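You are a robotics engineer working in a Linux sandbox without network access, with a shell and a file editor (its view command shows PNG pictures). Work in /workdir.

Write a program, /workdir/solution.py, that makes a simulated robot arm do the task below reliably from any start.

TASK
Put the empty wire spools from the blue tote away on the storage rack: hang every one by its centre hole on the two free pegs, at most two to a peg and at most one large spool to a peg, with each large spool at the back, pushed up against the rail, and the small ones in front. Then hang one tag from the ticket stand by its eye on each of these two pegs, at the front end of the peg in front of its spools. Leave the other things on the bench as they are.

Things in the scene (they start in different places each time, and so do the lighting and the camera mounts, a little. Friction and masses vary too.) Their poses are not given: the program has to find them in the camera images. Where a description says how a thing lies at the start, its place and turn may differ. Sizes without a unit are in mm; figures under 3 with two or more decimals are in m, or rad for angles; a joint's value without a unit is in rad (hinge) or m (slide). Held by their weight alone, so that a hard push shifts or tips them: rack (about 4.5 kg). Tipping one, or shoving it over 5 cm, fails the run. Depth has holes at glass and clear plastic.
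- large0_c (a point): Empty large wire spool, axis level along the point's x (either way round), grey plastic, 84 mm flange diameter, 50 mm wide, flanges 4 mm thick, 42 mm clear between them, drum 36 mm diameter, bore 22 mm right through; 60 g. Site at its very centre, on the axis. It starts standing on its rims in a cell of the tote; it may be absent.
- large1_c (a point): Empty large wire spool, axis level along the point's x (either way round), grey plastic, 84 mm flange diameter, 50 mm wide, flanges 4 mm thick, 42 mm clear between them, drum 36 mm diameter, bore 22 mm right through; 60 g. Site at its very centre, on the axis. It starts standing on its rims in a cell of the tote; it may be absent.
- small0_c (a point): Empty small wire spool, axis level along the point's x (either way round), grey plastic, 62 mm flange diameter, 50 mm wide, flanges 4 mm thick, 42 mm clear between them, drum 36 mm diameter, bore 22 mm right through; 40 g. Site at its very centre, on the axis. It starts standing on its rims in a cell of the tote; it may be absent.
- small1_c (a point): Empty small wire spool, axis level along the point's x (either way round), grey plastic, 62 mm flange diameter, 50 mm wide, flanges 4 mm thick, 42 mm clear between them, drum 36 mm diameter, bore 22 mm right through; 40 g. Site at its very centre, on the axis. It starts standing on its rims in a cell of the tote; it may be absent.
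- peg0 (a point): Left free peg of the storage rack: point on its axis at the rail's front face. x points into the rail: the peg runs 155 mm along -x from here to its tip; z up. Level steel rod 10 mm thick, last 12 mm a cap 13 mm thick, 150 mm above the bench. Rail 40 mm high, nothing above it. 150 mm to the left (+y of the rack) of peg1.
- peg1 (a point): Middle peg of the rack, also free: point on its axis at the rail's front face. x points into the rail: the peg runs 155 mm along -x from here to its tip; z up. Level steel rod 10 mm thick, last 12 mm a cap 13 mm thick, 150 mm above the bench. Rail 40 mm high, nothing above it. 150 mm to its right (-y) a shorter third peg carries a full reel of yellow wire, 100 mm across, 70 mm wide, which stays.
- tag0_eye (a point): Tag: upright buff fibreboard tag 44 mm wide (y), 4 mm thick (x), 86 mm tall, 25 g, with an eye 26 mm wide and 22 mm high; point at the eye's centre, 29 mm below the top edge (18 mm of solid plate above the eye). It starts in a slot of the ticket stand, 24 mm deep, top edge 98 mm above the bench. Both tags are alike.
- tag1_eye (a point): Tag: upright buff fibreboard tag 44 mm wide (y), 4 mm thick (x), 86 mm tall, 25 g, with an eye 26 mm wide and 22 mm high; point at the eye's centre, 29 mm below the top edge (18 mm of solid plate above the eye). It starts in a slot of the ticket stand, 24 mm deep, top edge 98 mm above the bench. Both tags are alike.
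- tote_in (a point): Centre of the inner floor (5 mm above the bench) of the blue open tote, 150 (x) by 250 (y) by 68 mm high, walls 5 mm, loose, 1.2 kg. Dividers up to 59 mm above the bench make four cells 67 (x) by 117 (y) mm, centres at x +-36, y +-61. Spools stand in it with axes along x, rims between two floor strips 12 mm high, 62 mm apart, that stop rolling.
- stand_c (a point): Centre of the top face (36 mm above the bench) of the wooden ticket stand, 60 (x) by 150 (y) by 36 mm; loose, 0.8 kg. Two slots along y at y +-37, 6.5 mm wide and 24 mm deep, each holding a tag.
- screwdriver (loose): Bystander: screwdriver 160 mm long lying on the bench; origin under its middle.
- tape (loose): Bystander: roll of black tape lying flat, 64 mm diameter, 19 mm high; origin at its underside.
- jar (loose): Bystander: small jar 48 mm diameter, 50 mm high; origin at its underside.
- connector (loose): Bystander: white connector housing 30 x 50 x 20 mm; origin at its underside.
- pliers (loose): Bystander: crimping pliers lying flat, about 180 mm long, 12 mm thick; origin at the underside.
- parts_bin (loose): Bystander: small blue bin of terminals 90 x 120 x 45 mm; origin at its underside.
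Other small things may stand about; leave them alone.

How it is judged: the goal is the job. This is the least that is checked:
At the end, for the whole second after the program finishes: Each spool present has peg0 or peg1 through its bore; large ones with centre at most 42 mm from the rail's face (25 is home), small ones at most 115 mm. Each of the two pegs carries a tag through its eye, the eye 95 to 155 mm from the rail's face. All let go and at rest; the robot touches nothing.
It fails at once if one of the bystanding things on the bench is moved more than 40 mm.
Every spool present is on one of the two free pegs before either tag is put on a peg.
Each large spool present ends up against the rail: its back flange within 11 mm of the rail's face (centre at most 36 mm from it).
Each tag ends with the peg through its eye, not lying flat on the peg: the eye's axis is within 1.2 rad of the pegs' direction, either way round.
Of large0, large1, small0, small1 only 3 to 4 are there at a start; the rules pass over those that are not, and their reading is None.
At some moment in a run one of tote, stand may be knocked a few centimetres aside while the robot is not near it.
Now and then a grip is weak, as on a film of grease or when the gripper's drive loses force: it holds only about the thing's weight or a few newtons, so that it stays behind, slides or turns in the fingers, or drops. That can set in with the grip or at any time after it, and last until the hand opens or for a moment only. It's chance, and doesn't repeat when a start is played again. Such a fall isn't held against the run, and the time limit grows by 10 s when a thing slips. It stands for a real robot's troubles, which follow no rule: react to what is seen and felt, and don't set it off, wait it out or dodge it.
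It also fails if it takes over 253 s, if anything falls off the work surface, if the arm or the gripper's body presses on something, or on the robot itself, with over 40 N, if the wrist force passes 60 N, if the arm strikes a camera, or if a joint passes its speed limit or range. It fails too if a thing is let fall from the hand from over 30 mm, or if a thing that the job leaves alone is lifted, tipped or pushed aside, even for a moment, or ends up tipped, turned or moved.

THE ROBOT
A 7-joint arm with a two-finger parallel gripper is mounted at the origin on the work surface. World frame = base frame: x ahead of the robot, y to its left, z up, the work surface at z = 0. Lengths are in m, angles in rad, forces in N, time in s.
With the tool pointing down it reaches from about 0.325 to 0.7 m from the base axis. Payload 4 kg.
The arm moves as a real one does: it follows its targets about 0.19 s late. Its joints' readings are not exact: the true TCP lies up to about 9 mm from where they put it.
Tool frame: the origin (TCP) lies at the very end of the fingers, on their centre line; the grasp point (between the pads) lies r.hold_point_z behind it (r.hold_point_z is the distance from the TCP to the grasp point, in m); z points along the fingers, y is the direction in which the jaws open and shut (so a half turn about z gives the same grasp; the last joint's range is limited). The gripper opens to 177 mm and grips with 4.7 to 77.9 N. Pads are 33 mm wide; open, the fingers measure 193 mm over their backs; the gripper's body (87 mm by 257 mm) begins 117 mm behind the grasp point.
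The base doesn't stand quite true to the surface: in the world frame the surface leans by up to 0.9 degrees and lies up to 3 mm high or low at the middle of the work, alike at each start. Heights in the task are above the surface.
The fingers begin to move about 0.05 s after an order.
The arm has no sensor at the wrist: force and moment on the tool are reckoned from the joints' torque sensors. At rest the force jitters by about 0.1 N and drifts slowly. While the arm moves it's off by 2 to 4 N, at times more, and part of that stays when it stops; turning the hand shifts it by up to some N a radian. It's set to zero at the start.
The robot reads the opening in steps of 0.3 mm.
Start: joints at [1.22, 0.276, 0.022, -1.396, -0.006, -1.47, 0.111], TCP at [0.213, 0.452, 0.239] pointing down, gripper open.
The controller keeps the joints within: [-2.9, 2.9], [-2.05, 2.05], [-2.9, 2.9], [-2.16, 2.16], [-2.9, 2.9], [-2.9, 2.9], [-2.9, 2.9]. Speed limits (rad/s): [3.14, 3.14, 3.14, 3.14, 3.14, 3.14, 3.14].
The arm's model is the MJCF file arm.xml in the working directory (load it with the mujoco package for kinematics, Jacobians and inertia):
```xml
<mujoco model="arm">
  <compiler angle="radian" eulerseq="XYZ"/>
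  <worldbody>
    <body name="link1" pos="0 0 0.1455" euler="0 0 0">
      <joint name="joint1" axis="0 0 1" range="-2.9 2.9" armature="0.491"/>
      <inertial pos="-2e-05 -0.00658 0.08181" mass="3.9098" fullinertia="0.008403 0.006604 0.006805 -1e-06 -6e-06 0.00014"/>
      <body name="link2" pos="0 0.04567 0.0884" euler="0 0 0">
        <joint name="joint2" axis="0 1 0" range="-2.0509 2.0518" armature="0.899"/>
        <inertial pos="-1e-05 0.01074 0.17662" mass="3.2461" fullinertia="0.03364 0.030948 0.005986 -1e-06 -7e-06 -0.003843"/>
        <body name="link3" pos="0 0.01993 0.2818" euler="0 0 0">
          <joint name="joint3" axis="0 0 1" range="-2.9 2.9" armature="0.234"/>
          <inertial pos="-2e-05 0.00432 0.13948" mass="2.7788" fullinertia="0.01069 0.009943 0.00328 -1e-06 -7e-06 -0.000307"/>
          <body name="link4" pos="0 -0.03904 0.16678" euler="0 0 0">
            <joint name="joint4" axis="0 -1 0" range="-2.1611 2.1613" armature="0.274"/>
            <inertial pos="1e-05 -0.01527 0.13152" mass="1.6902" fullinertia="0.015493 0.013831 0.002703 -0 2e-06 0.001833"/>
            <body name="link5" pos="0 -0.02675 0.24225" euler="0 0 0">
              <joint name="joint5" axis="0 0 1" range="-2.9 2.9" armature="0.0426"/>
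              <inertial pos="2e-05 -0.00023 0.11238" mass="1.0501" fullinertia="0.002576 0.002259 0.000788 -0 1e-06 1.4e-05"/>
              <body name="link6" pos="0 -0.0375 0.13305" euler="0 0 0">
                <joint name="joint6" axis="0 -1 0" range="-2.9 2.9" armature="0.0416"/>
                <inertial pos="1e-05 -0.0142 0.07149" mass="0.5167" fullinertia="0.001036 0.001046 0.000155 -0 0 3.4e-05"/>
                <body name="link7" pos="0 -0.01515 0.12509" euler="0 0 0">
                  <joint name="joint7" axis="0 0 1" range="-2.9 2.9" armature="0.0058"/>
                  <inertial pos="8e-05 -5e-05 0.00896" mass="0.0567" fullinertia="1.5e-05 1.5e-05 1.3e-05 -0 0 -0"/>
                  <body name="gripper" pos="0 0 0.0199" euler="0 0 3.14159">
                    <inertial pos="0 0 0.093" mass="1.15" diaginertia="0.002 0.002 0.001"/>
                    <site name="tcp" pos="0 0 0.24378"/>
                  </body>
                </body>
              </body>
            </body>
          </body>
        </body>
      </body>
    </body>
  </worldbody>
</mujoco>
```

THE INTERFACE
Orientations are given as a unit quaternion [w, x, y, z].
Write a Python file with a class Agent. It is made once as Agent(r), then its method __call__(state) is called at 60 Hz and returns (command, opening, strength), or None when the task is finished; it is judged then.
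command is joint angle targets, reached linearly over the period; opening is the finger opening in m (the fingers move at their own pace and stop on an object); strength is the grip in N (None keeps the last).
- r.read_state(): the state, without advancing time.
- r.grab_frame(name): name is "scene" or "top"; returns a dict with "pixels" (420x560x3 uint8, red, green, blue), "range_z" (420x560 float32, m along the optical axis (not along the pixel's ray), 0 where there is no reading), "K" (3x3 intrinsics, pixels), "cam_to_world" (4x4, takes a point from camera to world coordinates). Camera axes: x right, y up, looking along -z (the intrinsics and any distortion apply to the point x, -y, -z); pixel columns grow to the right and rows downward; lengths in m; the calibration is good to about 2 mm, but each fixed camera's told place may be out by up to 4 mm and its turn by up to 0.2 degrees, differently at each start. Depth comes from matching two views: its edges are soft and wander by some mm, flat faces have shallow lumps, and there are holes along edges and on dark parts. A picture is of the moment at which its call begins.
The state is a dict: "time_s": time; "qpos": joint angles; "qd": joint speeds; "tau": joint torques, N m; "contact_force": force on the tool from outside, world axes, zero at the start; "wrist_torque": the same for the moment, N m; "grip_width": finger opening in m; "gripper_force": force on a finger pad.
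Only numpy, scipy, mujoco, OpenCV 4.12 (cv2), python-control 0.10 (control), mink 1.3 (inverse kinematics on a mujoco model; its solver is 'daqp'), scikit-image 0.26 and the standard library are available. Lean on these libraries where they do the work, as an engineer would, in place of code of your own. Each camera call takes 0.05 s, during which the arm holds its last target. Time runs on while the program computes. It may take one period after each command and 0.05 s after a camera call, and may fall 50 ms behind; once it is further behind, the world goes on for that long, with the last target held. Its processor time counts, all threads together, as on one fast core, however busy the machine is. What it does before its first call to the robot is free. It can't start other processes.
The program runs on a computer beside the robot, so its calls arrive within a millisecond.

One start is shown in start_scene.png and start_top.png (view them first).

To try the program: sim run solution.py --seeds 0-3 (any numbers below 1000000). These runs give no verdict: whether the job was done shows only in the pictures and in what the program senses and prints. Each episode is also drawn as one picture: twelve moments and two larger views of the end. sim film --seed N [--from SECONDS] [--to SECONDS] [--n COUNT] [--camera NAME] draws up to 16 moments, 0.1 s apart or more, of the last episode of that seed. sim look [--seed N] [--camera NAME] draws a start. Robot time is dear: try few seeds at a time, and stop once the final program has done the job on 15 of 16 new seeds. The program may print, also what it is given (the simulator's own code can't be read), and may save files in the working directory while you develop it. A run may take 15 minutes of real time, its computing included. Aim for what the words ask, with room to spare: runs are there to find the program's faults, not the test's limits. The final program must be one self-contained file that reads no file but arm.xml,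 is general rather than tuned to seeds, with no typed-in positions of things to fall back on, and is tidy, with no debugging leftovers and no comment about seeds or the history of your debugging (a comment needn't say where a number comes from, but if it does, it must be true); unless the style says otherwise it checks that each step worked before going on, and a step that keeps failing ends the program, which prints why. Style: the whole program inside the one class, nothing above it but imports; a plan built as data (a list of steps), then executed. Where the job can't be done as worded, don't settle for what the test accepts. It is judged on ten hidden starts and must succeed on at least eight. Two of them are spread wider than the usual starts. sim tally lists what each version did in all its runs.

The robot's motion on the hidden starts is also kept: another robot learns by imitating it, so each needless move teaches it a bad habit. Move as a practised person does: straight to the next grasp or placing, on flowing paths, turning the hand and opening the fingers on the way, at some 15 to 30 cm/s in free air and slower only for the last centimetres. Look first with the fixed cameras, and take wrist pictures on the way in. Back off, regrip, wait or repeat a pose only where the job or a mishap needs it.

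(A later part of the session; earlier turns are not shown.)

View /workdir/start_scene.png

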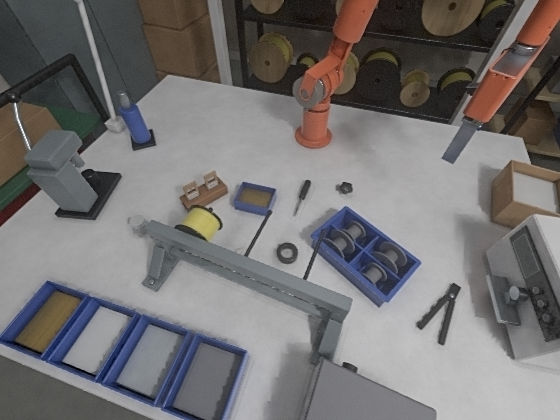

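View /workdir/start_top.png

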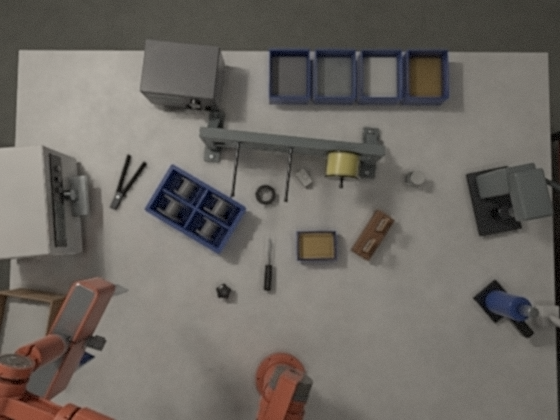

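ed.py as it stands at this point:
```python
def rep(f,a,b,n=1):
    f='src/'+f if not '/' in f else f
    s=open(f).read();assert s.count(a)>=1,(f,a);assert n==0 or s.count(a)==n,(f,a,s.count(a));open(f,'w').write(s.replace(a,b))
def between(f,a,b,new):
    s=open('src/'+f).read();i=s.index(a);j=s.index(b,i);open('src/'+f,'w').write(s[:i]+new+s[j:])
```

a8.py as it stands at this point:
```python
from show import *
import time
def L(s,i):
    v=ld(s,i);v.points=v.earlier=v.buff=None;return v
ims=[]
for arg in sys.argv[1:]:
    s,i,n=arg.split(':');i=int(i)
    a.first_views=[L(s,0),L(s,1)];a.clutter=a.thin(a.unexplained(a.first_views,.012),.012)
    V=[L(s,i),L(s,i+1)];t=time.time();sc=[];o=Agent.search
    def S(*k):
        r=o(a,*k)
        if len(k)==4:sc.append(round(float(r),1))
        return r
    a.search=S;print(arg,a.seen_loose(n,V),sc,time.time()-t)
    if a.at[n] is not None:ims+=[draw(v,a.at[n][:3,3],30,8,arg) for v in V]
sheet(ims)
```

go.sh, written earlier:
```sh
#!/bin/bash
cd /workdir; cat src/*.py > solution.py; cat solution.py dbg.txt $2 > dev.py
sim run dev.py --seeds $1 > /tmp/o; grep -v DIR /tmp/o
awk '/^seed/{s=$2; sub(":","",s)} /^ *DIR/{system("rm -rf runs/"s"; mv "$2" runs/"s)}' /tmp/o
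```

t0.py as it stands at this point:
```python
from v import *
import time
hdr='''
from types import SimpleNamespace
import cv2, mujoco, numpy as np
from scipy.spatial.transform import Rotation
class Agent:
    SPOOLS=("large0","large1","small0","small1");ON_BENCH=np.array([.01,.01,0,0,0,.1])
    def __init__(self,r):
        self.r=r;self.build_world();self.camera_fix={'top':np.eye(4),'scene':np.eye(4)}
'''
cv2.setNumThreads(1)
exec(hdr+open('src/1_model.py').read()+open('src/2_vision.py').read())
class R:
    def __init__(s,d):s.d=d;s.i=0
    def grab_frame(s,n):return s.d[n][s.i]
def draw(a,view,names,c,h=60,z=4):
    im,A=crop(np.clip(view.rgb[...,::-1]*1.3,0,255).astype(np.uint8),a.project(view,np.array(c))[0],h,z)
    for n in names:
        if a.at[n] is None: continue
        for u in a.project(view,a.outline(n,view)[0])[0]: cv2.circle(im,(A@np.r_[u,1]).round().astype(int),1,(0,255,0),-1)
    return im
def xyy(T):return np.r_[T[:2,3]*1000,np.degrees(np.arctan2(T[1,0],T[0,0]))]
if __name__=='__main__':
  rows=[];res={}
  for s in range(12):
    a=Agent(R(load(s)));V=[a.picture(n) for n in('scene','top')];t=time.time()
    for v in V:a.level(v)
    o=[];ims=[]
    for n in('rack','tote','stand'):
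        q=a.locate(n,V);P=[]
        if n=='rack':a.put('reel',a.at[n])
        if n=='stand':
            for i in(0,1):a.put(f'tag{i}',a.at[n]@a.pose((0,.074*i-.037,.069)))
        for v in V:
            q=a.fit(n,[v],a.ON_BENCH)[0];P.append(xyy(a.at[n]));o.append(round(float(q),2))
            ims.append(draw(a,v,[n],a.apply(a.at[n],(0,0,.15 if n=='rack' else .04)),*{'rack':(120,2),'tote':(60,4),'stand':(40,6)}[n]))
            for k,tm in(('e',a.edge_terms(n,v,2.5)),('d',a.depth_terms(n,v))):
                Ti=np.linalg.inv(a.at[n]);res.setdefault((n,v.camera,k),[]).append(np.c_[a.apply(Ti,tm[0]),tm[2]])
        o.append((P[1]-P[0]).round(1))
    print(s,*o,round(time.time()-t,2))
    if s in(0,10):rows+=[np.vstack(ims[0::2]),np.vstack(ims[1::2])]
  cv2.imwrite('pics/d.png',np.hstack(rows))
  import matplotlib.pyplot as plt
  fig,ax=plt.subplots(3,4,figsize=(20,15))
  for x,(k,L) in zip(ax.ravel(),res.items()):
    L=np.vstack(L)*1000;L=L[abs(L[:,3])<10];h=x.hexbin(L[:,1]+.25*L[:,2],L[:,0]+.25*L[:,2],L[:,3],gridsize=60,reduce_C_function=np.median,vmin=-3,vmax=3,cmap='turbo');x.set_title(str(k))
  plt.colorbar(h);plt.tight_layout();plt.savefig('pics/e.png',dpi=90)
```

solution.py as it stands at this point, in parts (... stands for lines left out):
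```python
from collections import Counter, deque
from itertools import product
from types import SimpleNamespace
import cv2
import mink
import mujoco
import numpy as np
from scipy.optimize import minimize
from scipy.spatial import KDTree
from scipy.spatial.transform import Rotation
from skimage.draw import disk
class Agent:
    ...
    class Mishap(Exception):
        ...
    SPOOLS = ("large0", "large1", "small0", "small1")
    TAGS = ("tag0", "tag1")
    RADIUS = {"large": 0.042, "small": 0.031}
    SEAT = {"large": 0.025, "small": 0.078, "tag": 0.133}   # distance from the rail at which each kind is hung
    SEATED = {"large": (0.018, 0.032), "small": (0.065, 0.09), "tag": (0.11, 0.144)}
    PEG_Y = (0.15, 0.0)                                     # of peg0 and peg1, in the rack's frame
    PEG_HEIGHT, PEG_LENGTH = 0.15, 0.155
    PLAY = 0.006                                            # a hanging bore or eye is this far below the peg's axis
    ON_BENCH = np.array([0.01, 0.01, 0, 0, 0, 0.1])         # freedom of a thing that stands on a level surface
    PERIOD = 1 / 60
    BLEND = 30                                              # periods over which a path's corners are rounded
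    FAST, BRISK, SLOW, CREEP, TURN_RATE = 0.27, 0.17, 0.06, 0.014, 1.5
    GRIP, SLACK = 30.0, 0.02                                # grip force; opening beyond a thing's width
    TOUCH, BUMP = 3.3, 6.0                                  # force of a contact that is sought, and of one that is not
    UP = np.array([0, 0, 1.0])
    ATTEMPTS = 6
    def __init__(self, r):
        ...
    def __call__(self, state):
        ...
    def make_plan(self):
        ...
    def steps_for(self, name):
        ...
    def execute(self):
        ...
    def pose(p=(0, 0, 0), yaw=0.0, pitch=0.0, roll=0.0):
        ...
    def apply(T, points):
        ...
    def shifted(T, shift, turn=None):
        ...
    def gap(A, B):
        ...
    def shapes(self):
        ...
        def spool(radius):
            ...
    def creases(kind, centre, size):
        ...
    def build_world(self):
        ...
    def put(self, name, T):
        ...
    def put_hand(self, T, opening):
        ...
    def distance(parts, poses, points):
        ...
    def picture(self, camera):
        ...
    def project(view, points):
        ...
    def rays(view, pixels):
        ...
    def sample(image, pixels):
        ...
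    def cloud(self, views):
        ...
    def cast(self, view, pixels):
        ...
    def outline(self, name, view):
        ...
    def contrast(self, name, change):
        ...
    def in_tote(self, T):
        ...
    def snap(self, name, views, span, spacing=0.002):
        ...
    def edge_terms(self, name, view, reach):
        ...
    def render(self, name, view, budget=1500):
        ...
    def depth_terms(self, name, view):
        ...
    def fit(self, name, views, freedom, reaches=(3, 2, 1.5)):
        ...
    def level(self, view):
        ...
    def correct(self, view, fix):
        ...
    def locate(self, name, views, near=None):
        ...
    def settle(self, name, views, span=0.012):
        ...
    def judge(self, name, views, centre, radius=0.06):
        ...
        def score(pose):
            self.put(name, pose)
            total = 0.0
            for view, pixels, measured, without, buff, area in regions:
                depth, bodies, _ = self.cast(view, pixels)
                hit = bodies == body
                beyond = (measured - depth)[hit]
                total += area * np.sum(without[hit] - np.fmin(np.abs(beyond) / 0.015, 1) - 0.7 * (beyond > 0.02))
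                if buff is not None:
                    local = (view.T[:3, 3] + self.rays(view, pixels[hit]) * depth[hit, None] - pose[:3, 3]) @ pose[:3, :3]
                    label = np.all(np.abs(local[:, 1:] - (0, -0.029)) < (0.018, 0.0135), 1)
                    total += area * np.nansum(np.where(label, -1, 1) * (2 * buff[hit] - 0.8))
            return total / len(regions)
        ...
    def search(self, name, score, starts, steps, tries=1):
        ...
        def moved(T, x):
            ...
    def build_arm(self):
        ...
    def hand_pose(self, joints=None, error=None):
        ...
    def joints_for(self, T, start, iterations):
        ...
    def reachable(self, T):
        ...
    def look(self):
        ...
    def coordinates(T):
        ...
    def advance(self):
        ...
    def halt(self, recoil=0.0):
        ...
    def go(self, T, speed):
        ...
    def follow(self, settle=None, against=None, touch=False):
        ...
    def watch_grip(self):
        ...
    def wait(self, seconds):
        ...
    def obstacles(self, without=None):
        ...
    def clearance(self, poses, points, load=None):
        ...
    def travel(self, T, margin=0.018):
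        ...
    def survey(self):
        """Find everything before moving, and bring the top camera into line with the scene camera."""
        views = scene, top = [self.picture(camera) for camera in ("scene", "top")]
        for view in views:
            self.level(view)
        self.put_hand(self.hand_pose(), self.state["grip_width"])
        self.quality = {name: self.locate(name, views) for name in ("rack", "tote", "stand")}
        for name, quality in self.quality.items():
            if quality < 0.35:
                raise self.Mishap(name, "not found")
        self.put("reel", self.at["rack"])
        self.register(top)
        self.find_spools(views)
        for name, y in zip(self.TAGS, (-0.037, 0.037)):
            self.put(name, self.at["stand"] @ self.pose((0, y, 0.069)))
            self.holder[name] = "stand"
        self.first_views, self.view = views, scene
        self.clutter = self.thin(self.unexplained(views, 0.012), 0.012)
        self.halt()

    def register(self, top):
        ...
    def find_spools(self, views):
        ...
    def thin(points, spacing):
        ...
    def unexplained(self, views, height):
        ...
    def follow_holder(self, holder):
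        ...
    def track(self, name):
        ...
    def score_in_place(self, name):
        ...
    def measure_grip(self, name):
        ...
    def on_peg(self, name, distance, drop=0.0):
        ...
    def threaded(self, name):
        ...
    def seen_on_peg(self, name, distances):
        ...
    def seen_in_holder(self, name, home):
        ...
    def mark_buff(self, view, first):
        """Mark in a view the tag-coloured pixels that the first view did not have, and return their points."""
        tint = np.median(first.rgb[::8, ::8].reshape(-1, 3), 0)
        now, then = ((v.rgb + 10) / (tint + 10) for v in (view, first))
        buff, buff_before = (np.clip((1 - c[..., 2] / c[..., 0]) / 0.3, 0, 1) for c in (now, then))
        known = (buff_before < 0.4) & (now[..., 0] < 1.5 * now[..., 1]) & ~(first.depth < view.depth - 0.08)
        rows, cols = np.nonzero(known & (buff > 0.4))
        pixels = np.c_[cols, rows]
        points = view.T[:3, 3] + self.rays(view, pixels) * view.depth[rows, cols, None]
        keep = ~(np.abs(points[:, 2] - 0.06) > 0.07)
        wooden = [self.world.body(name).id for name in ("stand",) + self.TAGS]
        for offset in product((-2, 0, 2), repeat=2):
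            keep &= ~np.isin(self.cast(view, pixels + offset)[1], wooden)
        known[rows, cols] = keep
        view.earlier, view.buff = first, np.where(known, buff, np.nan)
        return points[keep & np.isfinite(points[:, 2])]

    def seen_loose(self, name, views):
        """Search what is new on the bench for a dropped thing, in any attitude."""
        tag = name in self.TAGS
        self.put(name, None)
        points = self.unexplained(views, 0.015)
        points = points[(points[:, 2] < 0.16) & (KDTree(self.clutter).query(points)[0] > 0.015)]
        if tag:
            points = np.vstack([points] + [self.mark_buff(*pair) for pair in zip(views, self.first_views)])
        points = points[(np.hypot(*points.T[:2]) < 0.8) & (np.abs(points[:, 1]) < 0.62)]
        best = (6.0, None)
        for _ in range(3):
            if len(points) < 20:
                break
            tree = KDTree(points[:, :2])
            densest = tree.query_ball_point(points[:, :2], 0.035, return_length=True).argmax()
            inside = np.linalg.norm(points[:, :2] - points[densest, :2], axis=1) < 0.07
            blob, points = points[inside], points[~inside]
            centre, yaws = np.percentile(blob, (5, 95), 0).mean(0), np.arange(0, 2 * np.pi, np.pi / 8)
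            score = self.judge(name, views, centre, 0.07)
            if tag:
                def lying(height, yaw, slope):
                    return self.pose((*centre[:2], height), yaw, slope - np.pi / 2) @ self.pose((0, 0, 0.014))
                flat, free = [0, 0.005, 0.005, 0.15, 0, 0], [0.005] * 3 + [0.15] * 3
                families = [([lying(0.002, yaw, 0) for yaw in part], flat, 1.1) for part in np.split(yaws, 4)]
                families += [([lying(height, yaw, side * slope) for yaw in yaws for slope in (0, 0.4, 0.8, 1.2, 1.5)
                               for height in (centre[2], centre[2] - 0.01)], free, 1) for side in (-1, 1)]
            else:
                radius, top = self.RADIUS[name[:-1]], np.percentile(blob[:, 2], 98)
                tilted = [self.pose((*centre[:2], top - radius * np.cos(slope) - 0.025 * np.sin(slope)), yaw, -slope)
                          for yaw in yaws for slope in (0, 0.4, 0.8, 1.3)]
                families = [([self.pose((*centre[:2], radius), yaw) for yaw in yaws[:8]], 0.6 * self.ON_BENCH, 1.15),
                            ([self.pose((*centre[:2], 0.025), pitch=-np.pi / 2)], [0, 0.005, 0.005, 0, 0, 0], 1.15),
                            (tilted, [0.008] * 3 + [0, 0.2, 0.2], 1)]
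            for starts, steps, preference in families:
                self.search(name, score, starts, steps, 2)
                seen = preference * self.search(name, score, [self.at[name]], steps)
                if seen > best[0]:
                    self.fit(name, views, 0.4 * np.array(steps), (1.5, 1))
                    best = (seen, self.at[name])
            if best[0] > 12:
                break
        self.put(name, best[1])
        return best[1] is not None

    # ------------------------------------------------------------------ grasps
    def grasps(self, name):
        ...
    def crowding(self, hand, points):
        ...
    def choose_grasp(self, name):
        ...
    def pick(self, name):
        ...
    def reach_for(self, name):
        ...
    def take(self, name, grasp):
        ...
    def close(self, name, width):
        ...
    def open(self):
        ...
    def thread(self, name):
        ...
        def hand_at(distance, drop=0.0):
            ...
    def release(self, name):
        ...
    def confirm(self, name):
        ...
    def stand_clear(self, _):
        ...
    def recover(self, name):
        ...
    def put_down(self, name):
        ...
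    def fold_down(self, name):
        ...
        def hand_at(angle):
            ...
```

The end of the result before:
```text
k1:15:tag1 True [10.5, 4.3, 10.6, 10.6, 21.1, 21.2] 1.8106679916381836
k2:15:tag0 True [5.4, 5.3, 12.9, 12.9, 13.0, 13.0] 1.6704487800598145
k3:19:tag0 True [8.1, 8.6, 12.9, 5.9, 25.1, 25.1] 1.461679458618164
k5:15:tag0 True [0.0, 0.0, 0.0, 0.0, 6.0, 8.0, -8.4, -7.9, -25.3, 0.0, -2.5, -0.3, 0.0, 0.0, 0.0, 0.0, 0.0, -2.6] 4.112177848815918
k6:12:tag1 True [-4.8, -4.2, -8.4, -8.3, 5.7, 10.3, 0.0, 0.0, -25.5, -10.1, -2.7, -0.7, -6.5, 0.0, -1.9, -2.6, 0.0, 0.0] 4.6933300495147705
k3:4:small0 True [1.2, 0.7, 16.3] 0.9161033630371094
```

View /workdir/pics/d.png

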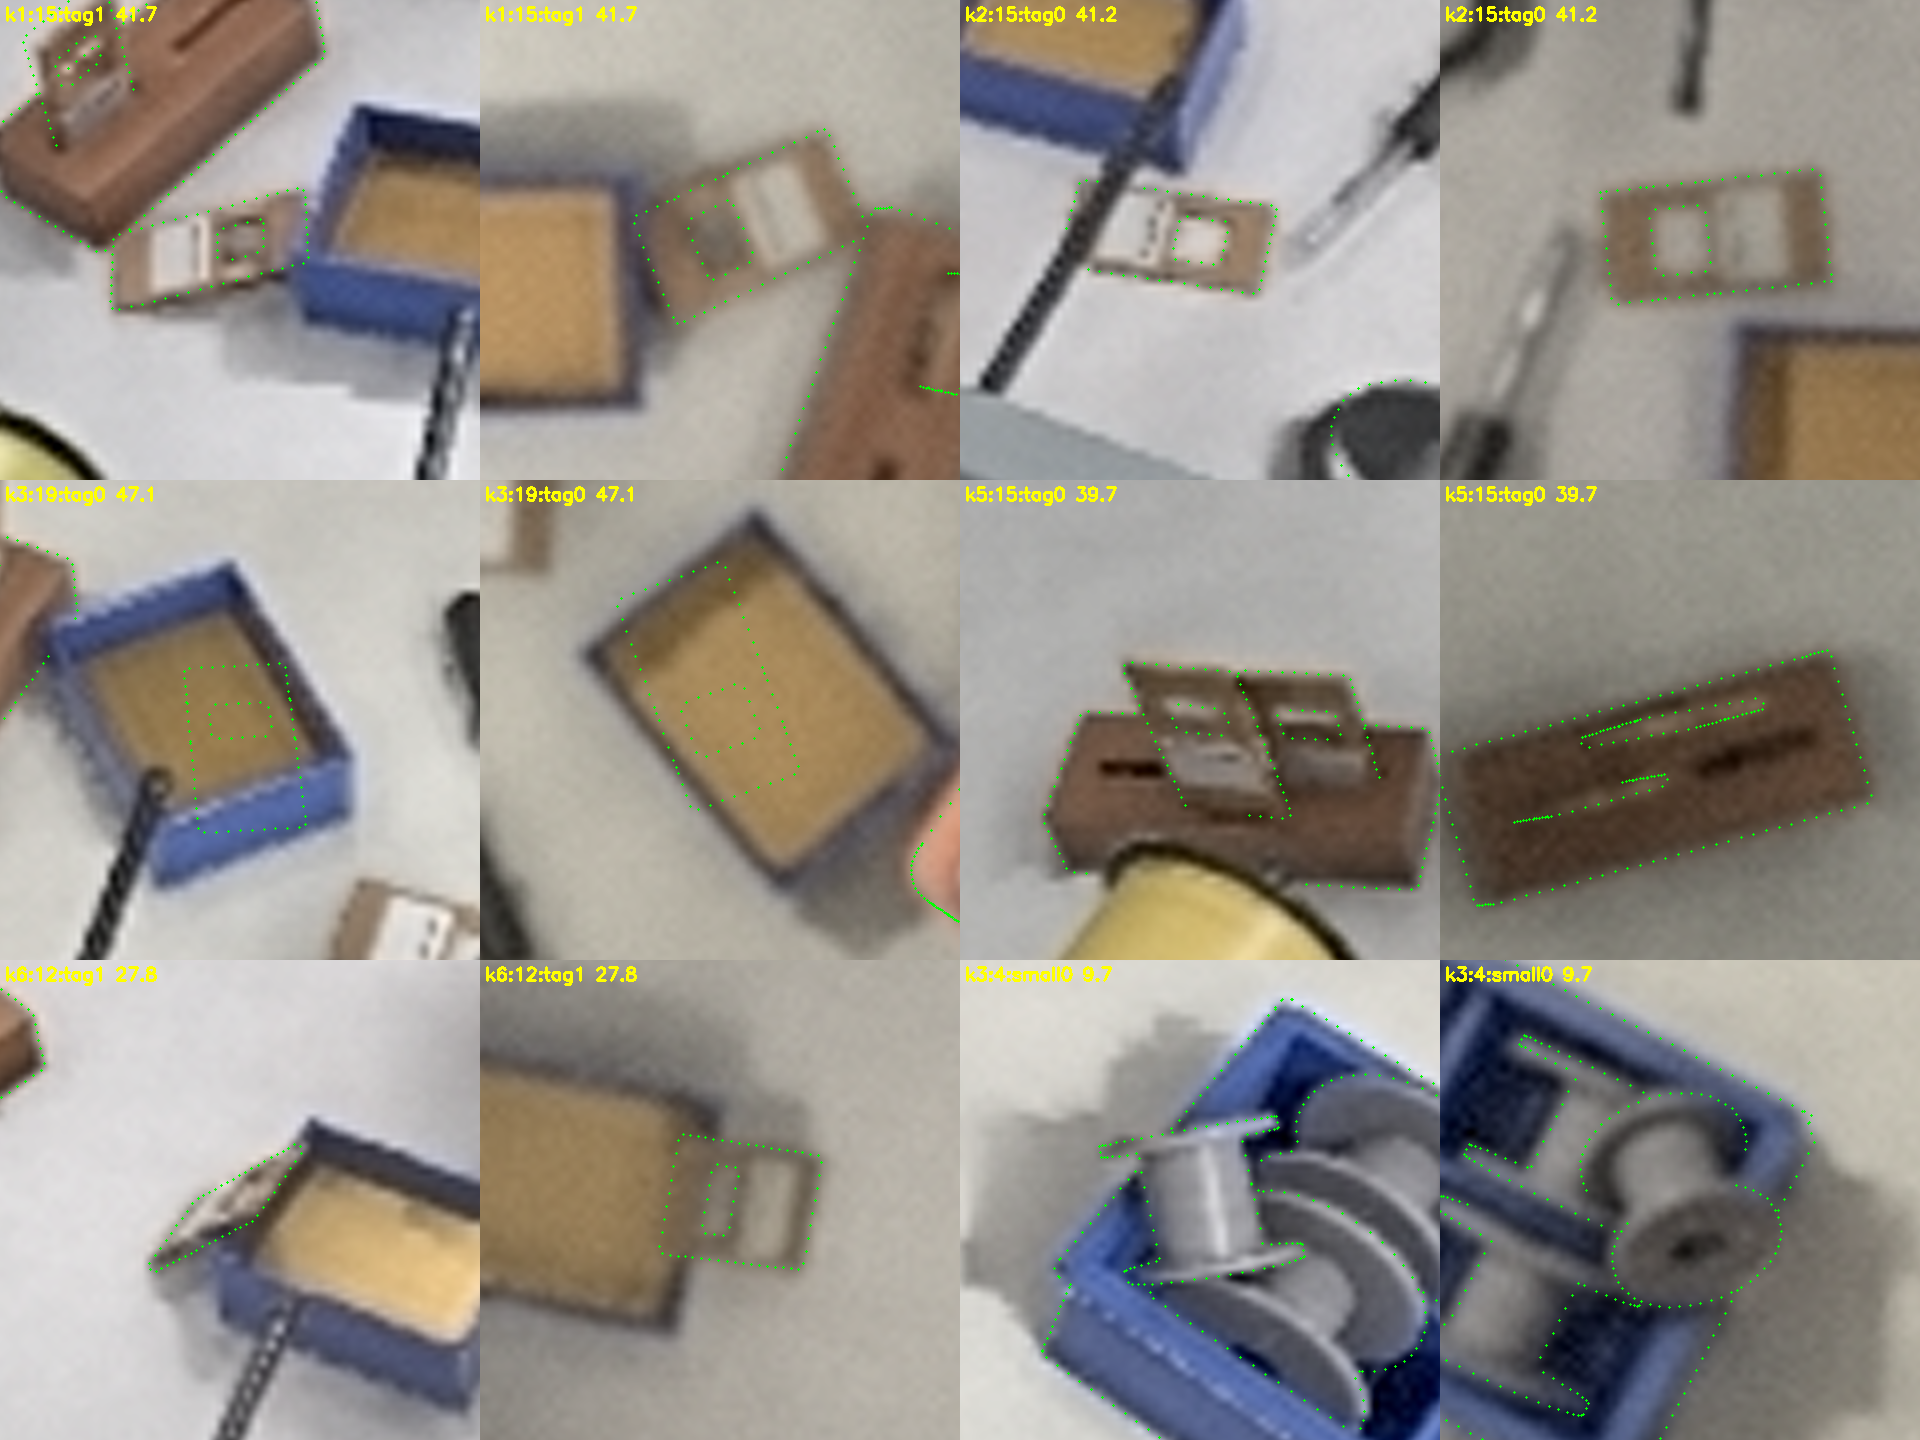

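```bash
cd /workdir; python - <<'E'
from ed import *
rep('2_vision.py','''                    total += area * np.nansum(np.where(label, -1, 1) * (2 * buff[hit] - 0.8))
''','''                    amount, telling = buff[hit].T
                    total += area * np.sum(np.where(label, -1, 1) * telling * (2 * amount - 0.8))
                    total -= area * np.sum(8 * (amount[label] - 0.7).clip(0))
''')
rep('4_task.py',"np.where(known, buff, np.nan)","np.dstack([buff, known])")
rep('4_task.py',"KDTree(self.clutter)","KDTree(self.first_clutter)")
rep('4_task.py',"self.clutter = self.thin","self.clutter = self.first_clutter = self.thin")
rep('4_task.py',"best = (6.0, None)","best = (4.0, None)")
rep('4_task.py',"        self.put(name, best[1])\n","""        self.put(name, best[1])
        equipment = self.first_clutter[self.first_clutter[:, 2] > 0.06]
        self.clutter = self.thin(np.vstack([self.unexplained(views, 0.012), equipment]), 0.012)
""")
E
cat src/*.py > solution.py; python a8.py k1:15:tag1 k2:15:tag0 k3:19:tag0 k5:15:tag0 k6:12:tag1
cat > tx.sh <<'E'
for s in "$@"; do echo; echo == $s; grep -vE "look|track|travel|cpu 0.[012]|inholder.*False|NO -[0-9][0-9]" runs/$s/txt | sed 's/array//g; s/  */ /g' | cut -c1-150 | awk '/pic/{printf " #%s",$3;next}{printf "\n%s",$0}' | head -${N:-40}; done
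E
./go.sh 1-6 drop.txt | grep -v drawn; bash tx.sh 1 2 3 4 5 6
```

```text
seed 1: stopped at 22.07 s: the program stopped with an error, or used up its computing time (22.07 s, 2.07 s of it while the program computed)
  peaks (forces smoothed over 0.04 s; joint_speed as a share of its limit): {'wrist_N': 3.35, 'joint_speed': 0.3}
  printed:
    Traceback (most recent call last):
      File "/workdir/dev.py", line 1210, in __call__
        o=Dbg.__call__(s,st)
      File "/workdir/dev.py", line 1167, in __call__
        try: o=Base.__call__(s,st)
               ~~~~~~~~~~~~~^^^^^^
      File "/workdir/dev.py", line 63, in __call__
        if next(self.job, "finished") == "finished":
           ~~~~^^^^^^^^^^^^^^^^^^^^^^
      File "/workdir/dev.py", line 97, in execute
        yield from action(name) or ()
      File "/workdir/dev.py", line 1044, in thread
        yield from self.follow(0.1, inward, touch=True)
      File "/workdir/dev.py", line 603, in follow
        self.halt(0.0 if touch else -0.006 * against)
        ~~~~~~~~~^^^^^^^^^^^^^^^^^^^^^^^^^^^^^^^^^^^^
    TypeError: Agent.halt() takes 1 positional argument but 2 were given
    7.6 s: large1: slipped out of the fingers; trying again
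seed 2: stopped at 18.27 s: the program stopped with an error, or used up its computing time (18.27 s, 1.54 s of it while the program computed)
  peaks (forces smoothed over 0.04 s; joint_speed as a share of its limit): {'wrist_N': 3.72, 'joint_speed': 0.77}
  printed:
    Traceback (most recent call last):
      File "/workdir/dev.py", line 1210, in __call__
        o=Dbg.__call__(s,st)
      File "/workdir/dev.py", line 1167, in __call__
        try: o=Base.__call__(s,st)
               ~~~~~~~~~~~~~^^^^^^
      File "/workdir/dev.py", line 63, in __call__
        if next(self.job, "finished") == "finished":
           ~~~~^^^^^^^^^^^^^^^^^^^^^^
      File "/workdir/dev.py", line 97, in execute
        yield from action(name) or ()
      File "/workdir/dev.py", line 942, in pick
        yield from self.put_down(name)
      File "/workdir/dev.py", line 1134, in put_down
        yield from self.follow(0.1, -self.UP, touch=True)
      File "/workdir/dev.py", line 603, in follow
        self.halt(0.0 if touch else -0.006 * against)
        ~~~~~~~~~^^^^^^^^^^^^^^^^^^^^^^^^^^^^^^^^^^^^
    TypeError: Agent.halt() takes 1 positional argument but 2 were given
    6.4 s: large0: slipped out of the fingers; trying again
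seed 3: stopped at 18.96 s: the program stopped with an error, or used up its computing time (18.96 s, 1.93 s of it while the program computed)
  peaks (forces smoothed over 0.04 s; joint_speed as a share of its limit): {'wrist_N': 2.1, 'joint_speed': 0.78}
  printed:
    Traceback (most recent call last):
      File "/workdir/dev.py", line 1210, in __call__
        o=Dbg.__call__(s,st)
      File "/workdir/dev.py", line 1167, in __call__
        try: o=Base.__call__(s,st)
               ~~~~~~~~~~~~~^^^^^^
      File "/workdir/dev.py", line 63, in __call__
        if next(self.job, "finished") == "finished":
           ~~~~^^^^^^^^^^^^^^^^^^^^^^
      File "/workdir/dev.py", line 97, in execute
        yield from action(name) or ()
      File "/workdir/dev.py", line 942, in pick
        yield from self.put_down(name)
      File "/workdir/dev.py", line 1134, in put_down
        yield from self.follow(0.1, -self.UP, touch=True)
      File "/workdir/dev.py", line 603, in follow
        self.halt(0.0 if touch else -0.006 * against)
        ~~~~~~~~~^^^^^^^^^^^^^^^^^^^^^^^^^^^^^^^^^^^^
    TypeError: Agent.halt() takes 1 positional argument but 2 were given
    6.7 s: small0: slipped out of the fingers; trying again
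seed 4: ran (26.97 s, 5.55 s of it while the program computed)
  peaks (forces smoothed over 0.04 s; joint_speed as a share of its limit): {'wrist_N': 2.91, 'joint_speed': 0.27}
  printed:
    6.0 s: small0: slipped out of the fingers; trying again
    9.3 s: small0: no room to grasp it; trying again
    13.1 s: small0: no room to grasp it; trying again
    17.0 s: small0: no room to grasp it; trying again
    20.7 s: small0: no room to grasp it; trying again
    Giving up after 6 attempts: small0: no room to grasp it
seed 5: stopped at 18.13 s: the program stopped with an error, or used up its computing time (18.13 s, 1.22 s of it while the program computed)
  peaks (forces smoothed over 0.04 s; joint_speed as a share of its limit): {'wrist_N': 4.69, 'joint_speed': 0.41}
  printed:
    Traceback (most recent call last):
      File "/workdir/dev.py", line 1210, in __call__
        o=Dbg.__call__(s,st)
      File "/workdir/dev.py", line 1167, in __call__
        try: o=Base.__call__(s,st)
               ~~~~~~~~~~~~~^^^^^^
      File "/workdir/dev.py", line 63, in __call__
        if next(self.job, "finished") == "finished":
           ~~~~^^^^^^^^^^^^^^^^^^^^^^
      File "/workdir/dev.py", line 97, in execute
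        yield from action(name) or ()
      File "/workdir/dev.py", line 942, in pick
        yield from self.put_down(name)
      File "/workdir/dev.py", line 1134, in put_down
        yield from self.follow(0.1, -self.UP, touch=True)
      File "/workdir/dev.py", line 603, in follow
        self.halt(0.0 if touch else -0.006 * against)
        ~~~~~~~~~^^^^^^^^^^^^^^^^^^^^^^^^^^^^^^^^^^^^
    TypeError: Agent.halt() takes 1 positional argument but 2 were given
    6.1 s: small0: slipped out of the fingers; trying again
seed 6: ran (47.17 s, 7.1 s of it while the program computed)
  peaks (forces smoothed over 0.04 s; joint_speed as a share of its limit): {'wrist_N': 2.51, 'joint_speed': 0.63}
  printed:
    6.8 s: small0: slipped out of the fingers; trying again
    26.1 s: tag1: slipped out of the fingers; trying again
    All spools and both tags are seen hanging on their pegs.
6 run

== 1

0.00 halt
0.00 grasp large1 drum [496.7 317.8 34. 264.5 0. 0. ] 0.6
0.00 cpu 0.955 #0 #1 #2
7.41 DROPPED large1 #3
10.96 loose large1 (([451.9, 286.4, 90.3]), ([43.5, 82.2, 36.7]), ([-14.1, -34.1, 93. ]))
10.96 grasp large1 drum [ 454.2 290.6 78.2 1083.9 -376. 0. ] 2.5
10.96 cpu 1.189 #4 #5 #6
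19.13 grip large1 35.3 [ 0. 0. 12.9 0. 0. 0. ] -> [0. 0. 2.6 0. 0. 0. ] #7
== 2

0.00 halt
0.00 grasp large0 drum [ 460.5 397.8 34. -218.1 0. 0. ] 0.8
0.00 cpu 0.845 #0 #1 #2
6.21 DROPPED large0 #3
9.77 loose large0 (([302.6, 144.8, 25. ]), ([ 0., 0., 100.]), ([-100., 0., 0.]))
9.77 grasp large0 rim [ 296. 147.5 40.9 -392.7 785.4 -0. ] 5.6
9.77 cpu 0.555 #4 #5 #6
== 3

0.00 halt
0.00 grasp small0 drum [ 505.4 437.9 23. -463.6 0. 0. ] 1.0
0.00 cpu 0.854 #0 #1 #2
6.48 DROPPED small0 #3
9.98 loose small0 (([493.8, 258.1, 78.5]), ([-78.2, -36. , 50.9]), ([47.1, 19.5, 86. ]))
9.98 grasp small0 rim [ 477.2 253.5 81. 151.3 -203.4 342.9] 4.6
9.98 cpu 1.01 #4 #5 #6
== 4

0.00 halt
0.00 grasp small0 drum [448.9 349. 23. 721.6 0. 0. ] 0.6
0.00 cpu 0.838 #0 #1 #2
5.84 DROPPED small0 #3
9.32 loose small0 (([456.9, 337.8, 37.1]), ([-19.7, 24.1, 95. ]), ([ 67.2, -67.2, 31. ]))
9.32 cpu 0.905 #4 #5 #6
13.11 loose small0 (([456.9, 337.9, 37. ]), ([-17.5, 25.7, 95. ]), ([ 67.3, -67.3, 30.6]))
13.11 cpu 0.996 #7 #8 #9
16.98 loose small0 (([456.9, 337.8, 37.3]), ([-19.4, 23.8, 95.2]), ([ 36.6, -88.3, 29.5]))
16.98 cpu 0.908 #10 #11 #12
20.74 loose small0 (([456.6, 337.5, 37.1]), ([-17.3, 25.7, 95.1]), ([ 67.3, -67.4, 30.5]))
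20.74 cpu 1.195 #13 #14 #15
24.73 loose small0 (([456.8, 337.6, 37.1]), ([-18.5, 26.6, 94.6]), ([ 67. , -67. , 31.9]))
24.73 cpu 1.103 #16 #17
== 5

0.00 halt
0.00 grasp small0 drum [ 497. 321.7 23. -515.2 0. 0. ] 1.1
0.00 cpu 0.955 #0 #1 #2
5.96 DROPPED small0 #3
9.49 loose small0 (([467.7, 243.9, 65.1]), ([62.1, 22. , 75.2]), ([-69.6, -28.7, 65.8]))
9.49 grasp small0 rim [ 482.8 243.9 73.8 -195.7 -204. -495.8] 4.9
9.49 cpu 0.956 #4 #5 #6
== 6

0.00 halt
0.00 grasp small0 drum [ 402.6 361. 28.1 -562.6 0. 150. ] 2.1
0.00 cpu 1.17 #0 #1 #2
6.67 DROPPED small0 #3
10.07 loose small0 (([518.8, 129.6, 35.4]), ([ 34.2, -91.4, 21.8]), ([-8.7, 20.1, 97.6]))
10.07 grasp small0 drum [ 519.8 126.9 22.7 -1212.5 -220.2 0. ] 1.6
10.07 cpu 0.678 #4 #5 #6
17.66 grip small0 20.6 [-0. 0. 12.9 0. 0. 0. ] -> [0. 0. 0. 0. 0. 0.] #7
19.96 confirm small0 [-79.7 0.6 -6.2 0. 24. 7.5] ok 21.0
19.96 grasp tag1 edges [ 283.6 -323.8 61. 1092.5 0. 0. ] 1.1 #8 #9
25.89 DROPPED tag1
27.38 confirm tag1 [-114.6 1.8 -6.3 -0.9 469.6 -3.6] NO 0.0 #10
29.27 loose tag1 (([ 356.3, -144.3, 42. ]), ([-16.4, -75.2, 63.9]), ([12.1, 62.7, 76.9]))
29.27 grasp tag1 pivot [ 357. -140.3 50.2 -1776.4 -93.1 11.8] 3.9
29.27 cpu 6.649 #11 #12 #13
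42.74 grip tag1 10.5 [ -8. 0. -12.1 0. 0. 0. ] -> [ -0.4 0. 3.5 0. -118.3 0. ] #14
44.65 confirm tag1 [-136.7 -0.6 -6.5 0.3 107.2 5.3] ok 3.3 #15 #16
Traceback (most recent call last):
  File "/workdir/a8.py", line 14, in <module>
    a.search=S;print(arg,a.seen_loose(n,V),sc,time.time()-t)
                         ~~~~~~~~~~~~^^^^^
  File "/workdir/solution.py", line 841, in seen_loose
    points = points[(points[:, 2] < 0.16) & (KDTree(self.first_clutter).query(points)[0] > 0.015)]
                                                    ^^^^^^^^^^^^^^^^^^
AttributeError: 'Agent' object has no attribute 'first_clutter'
```

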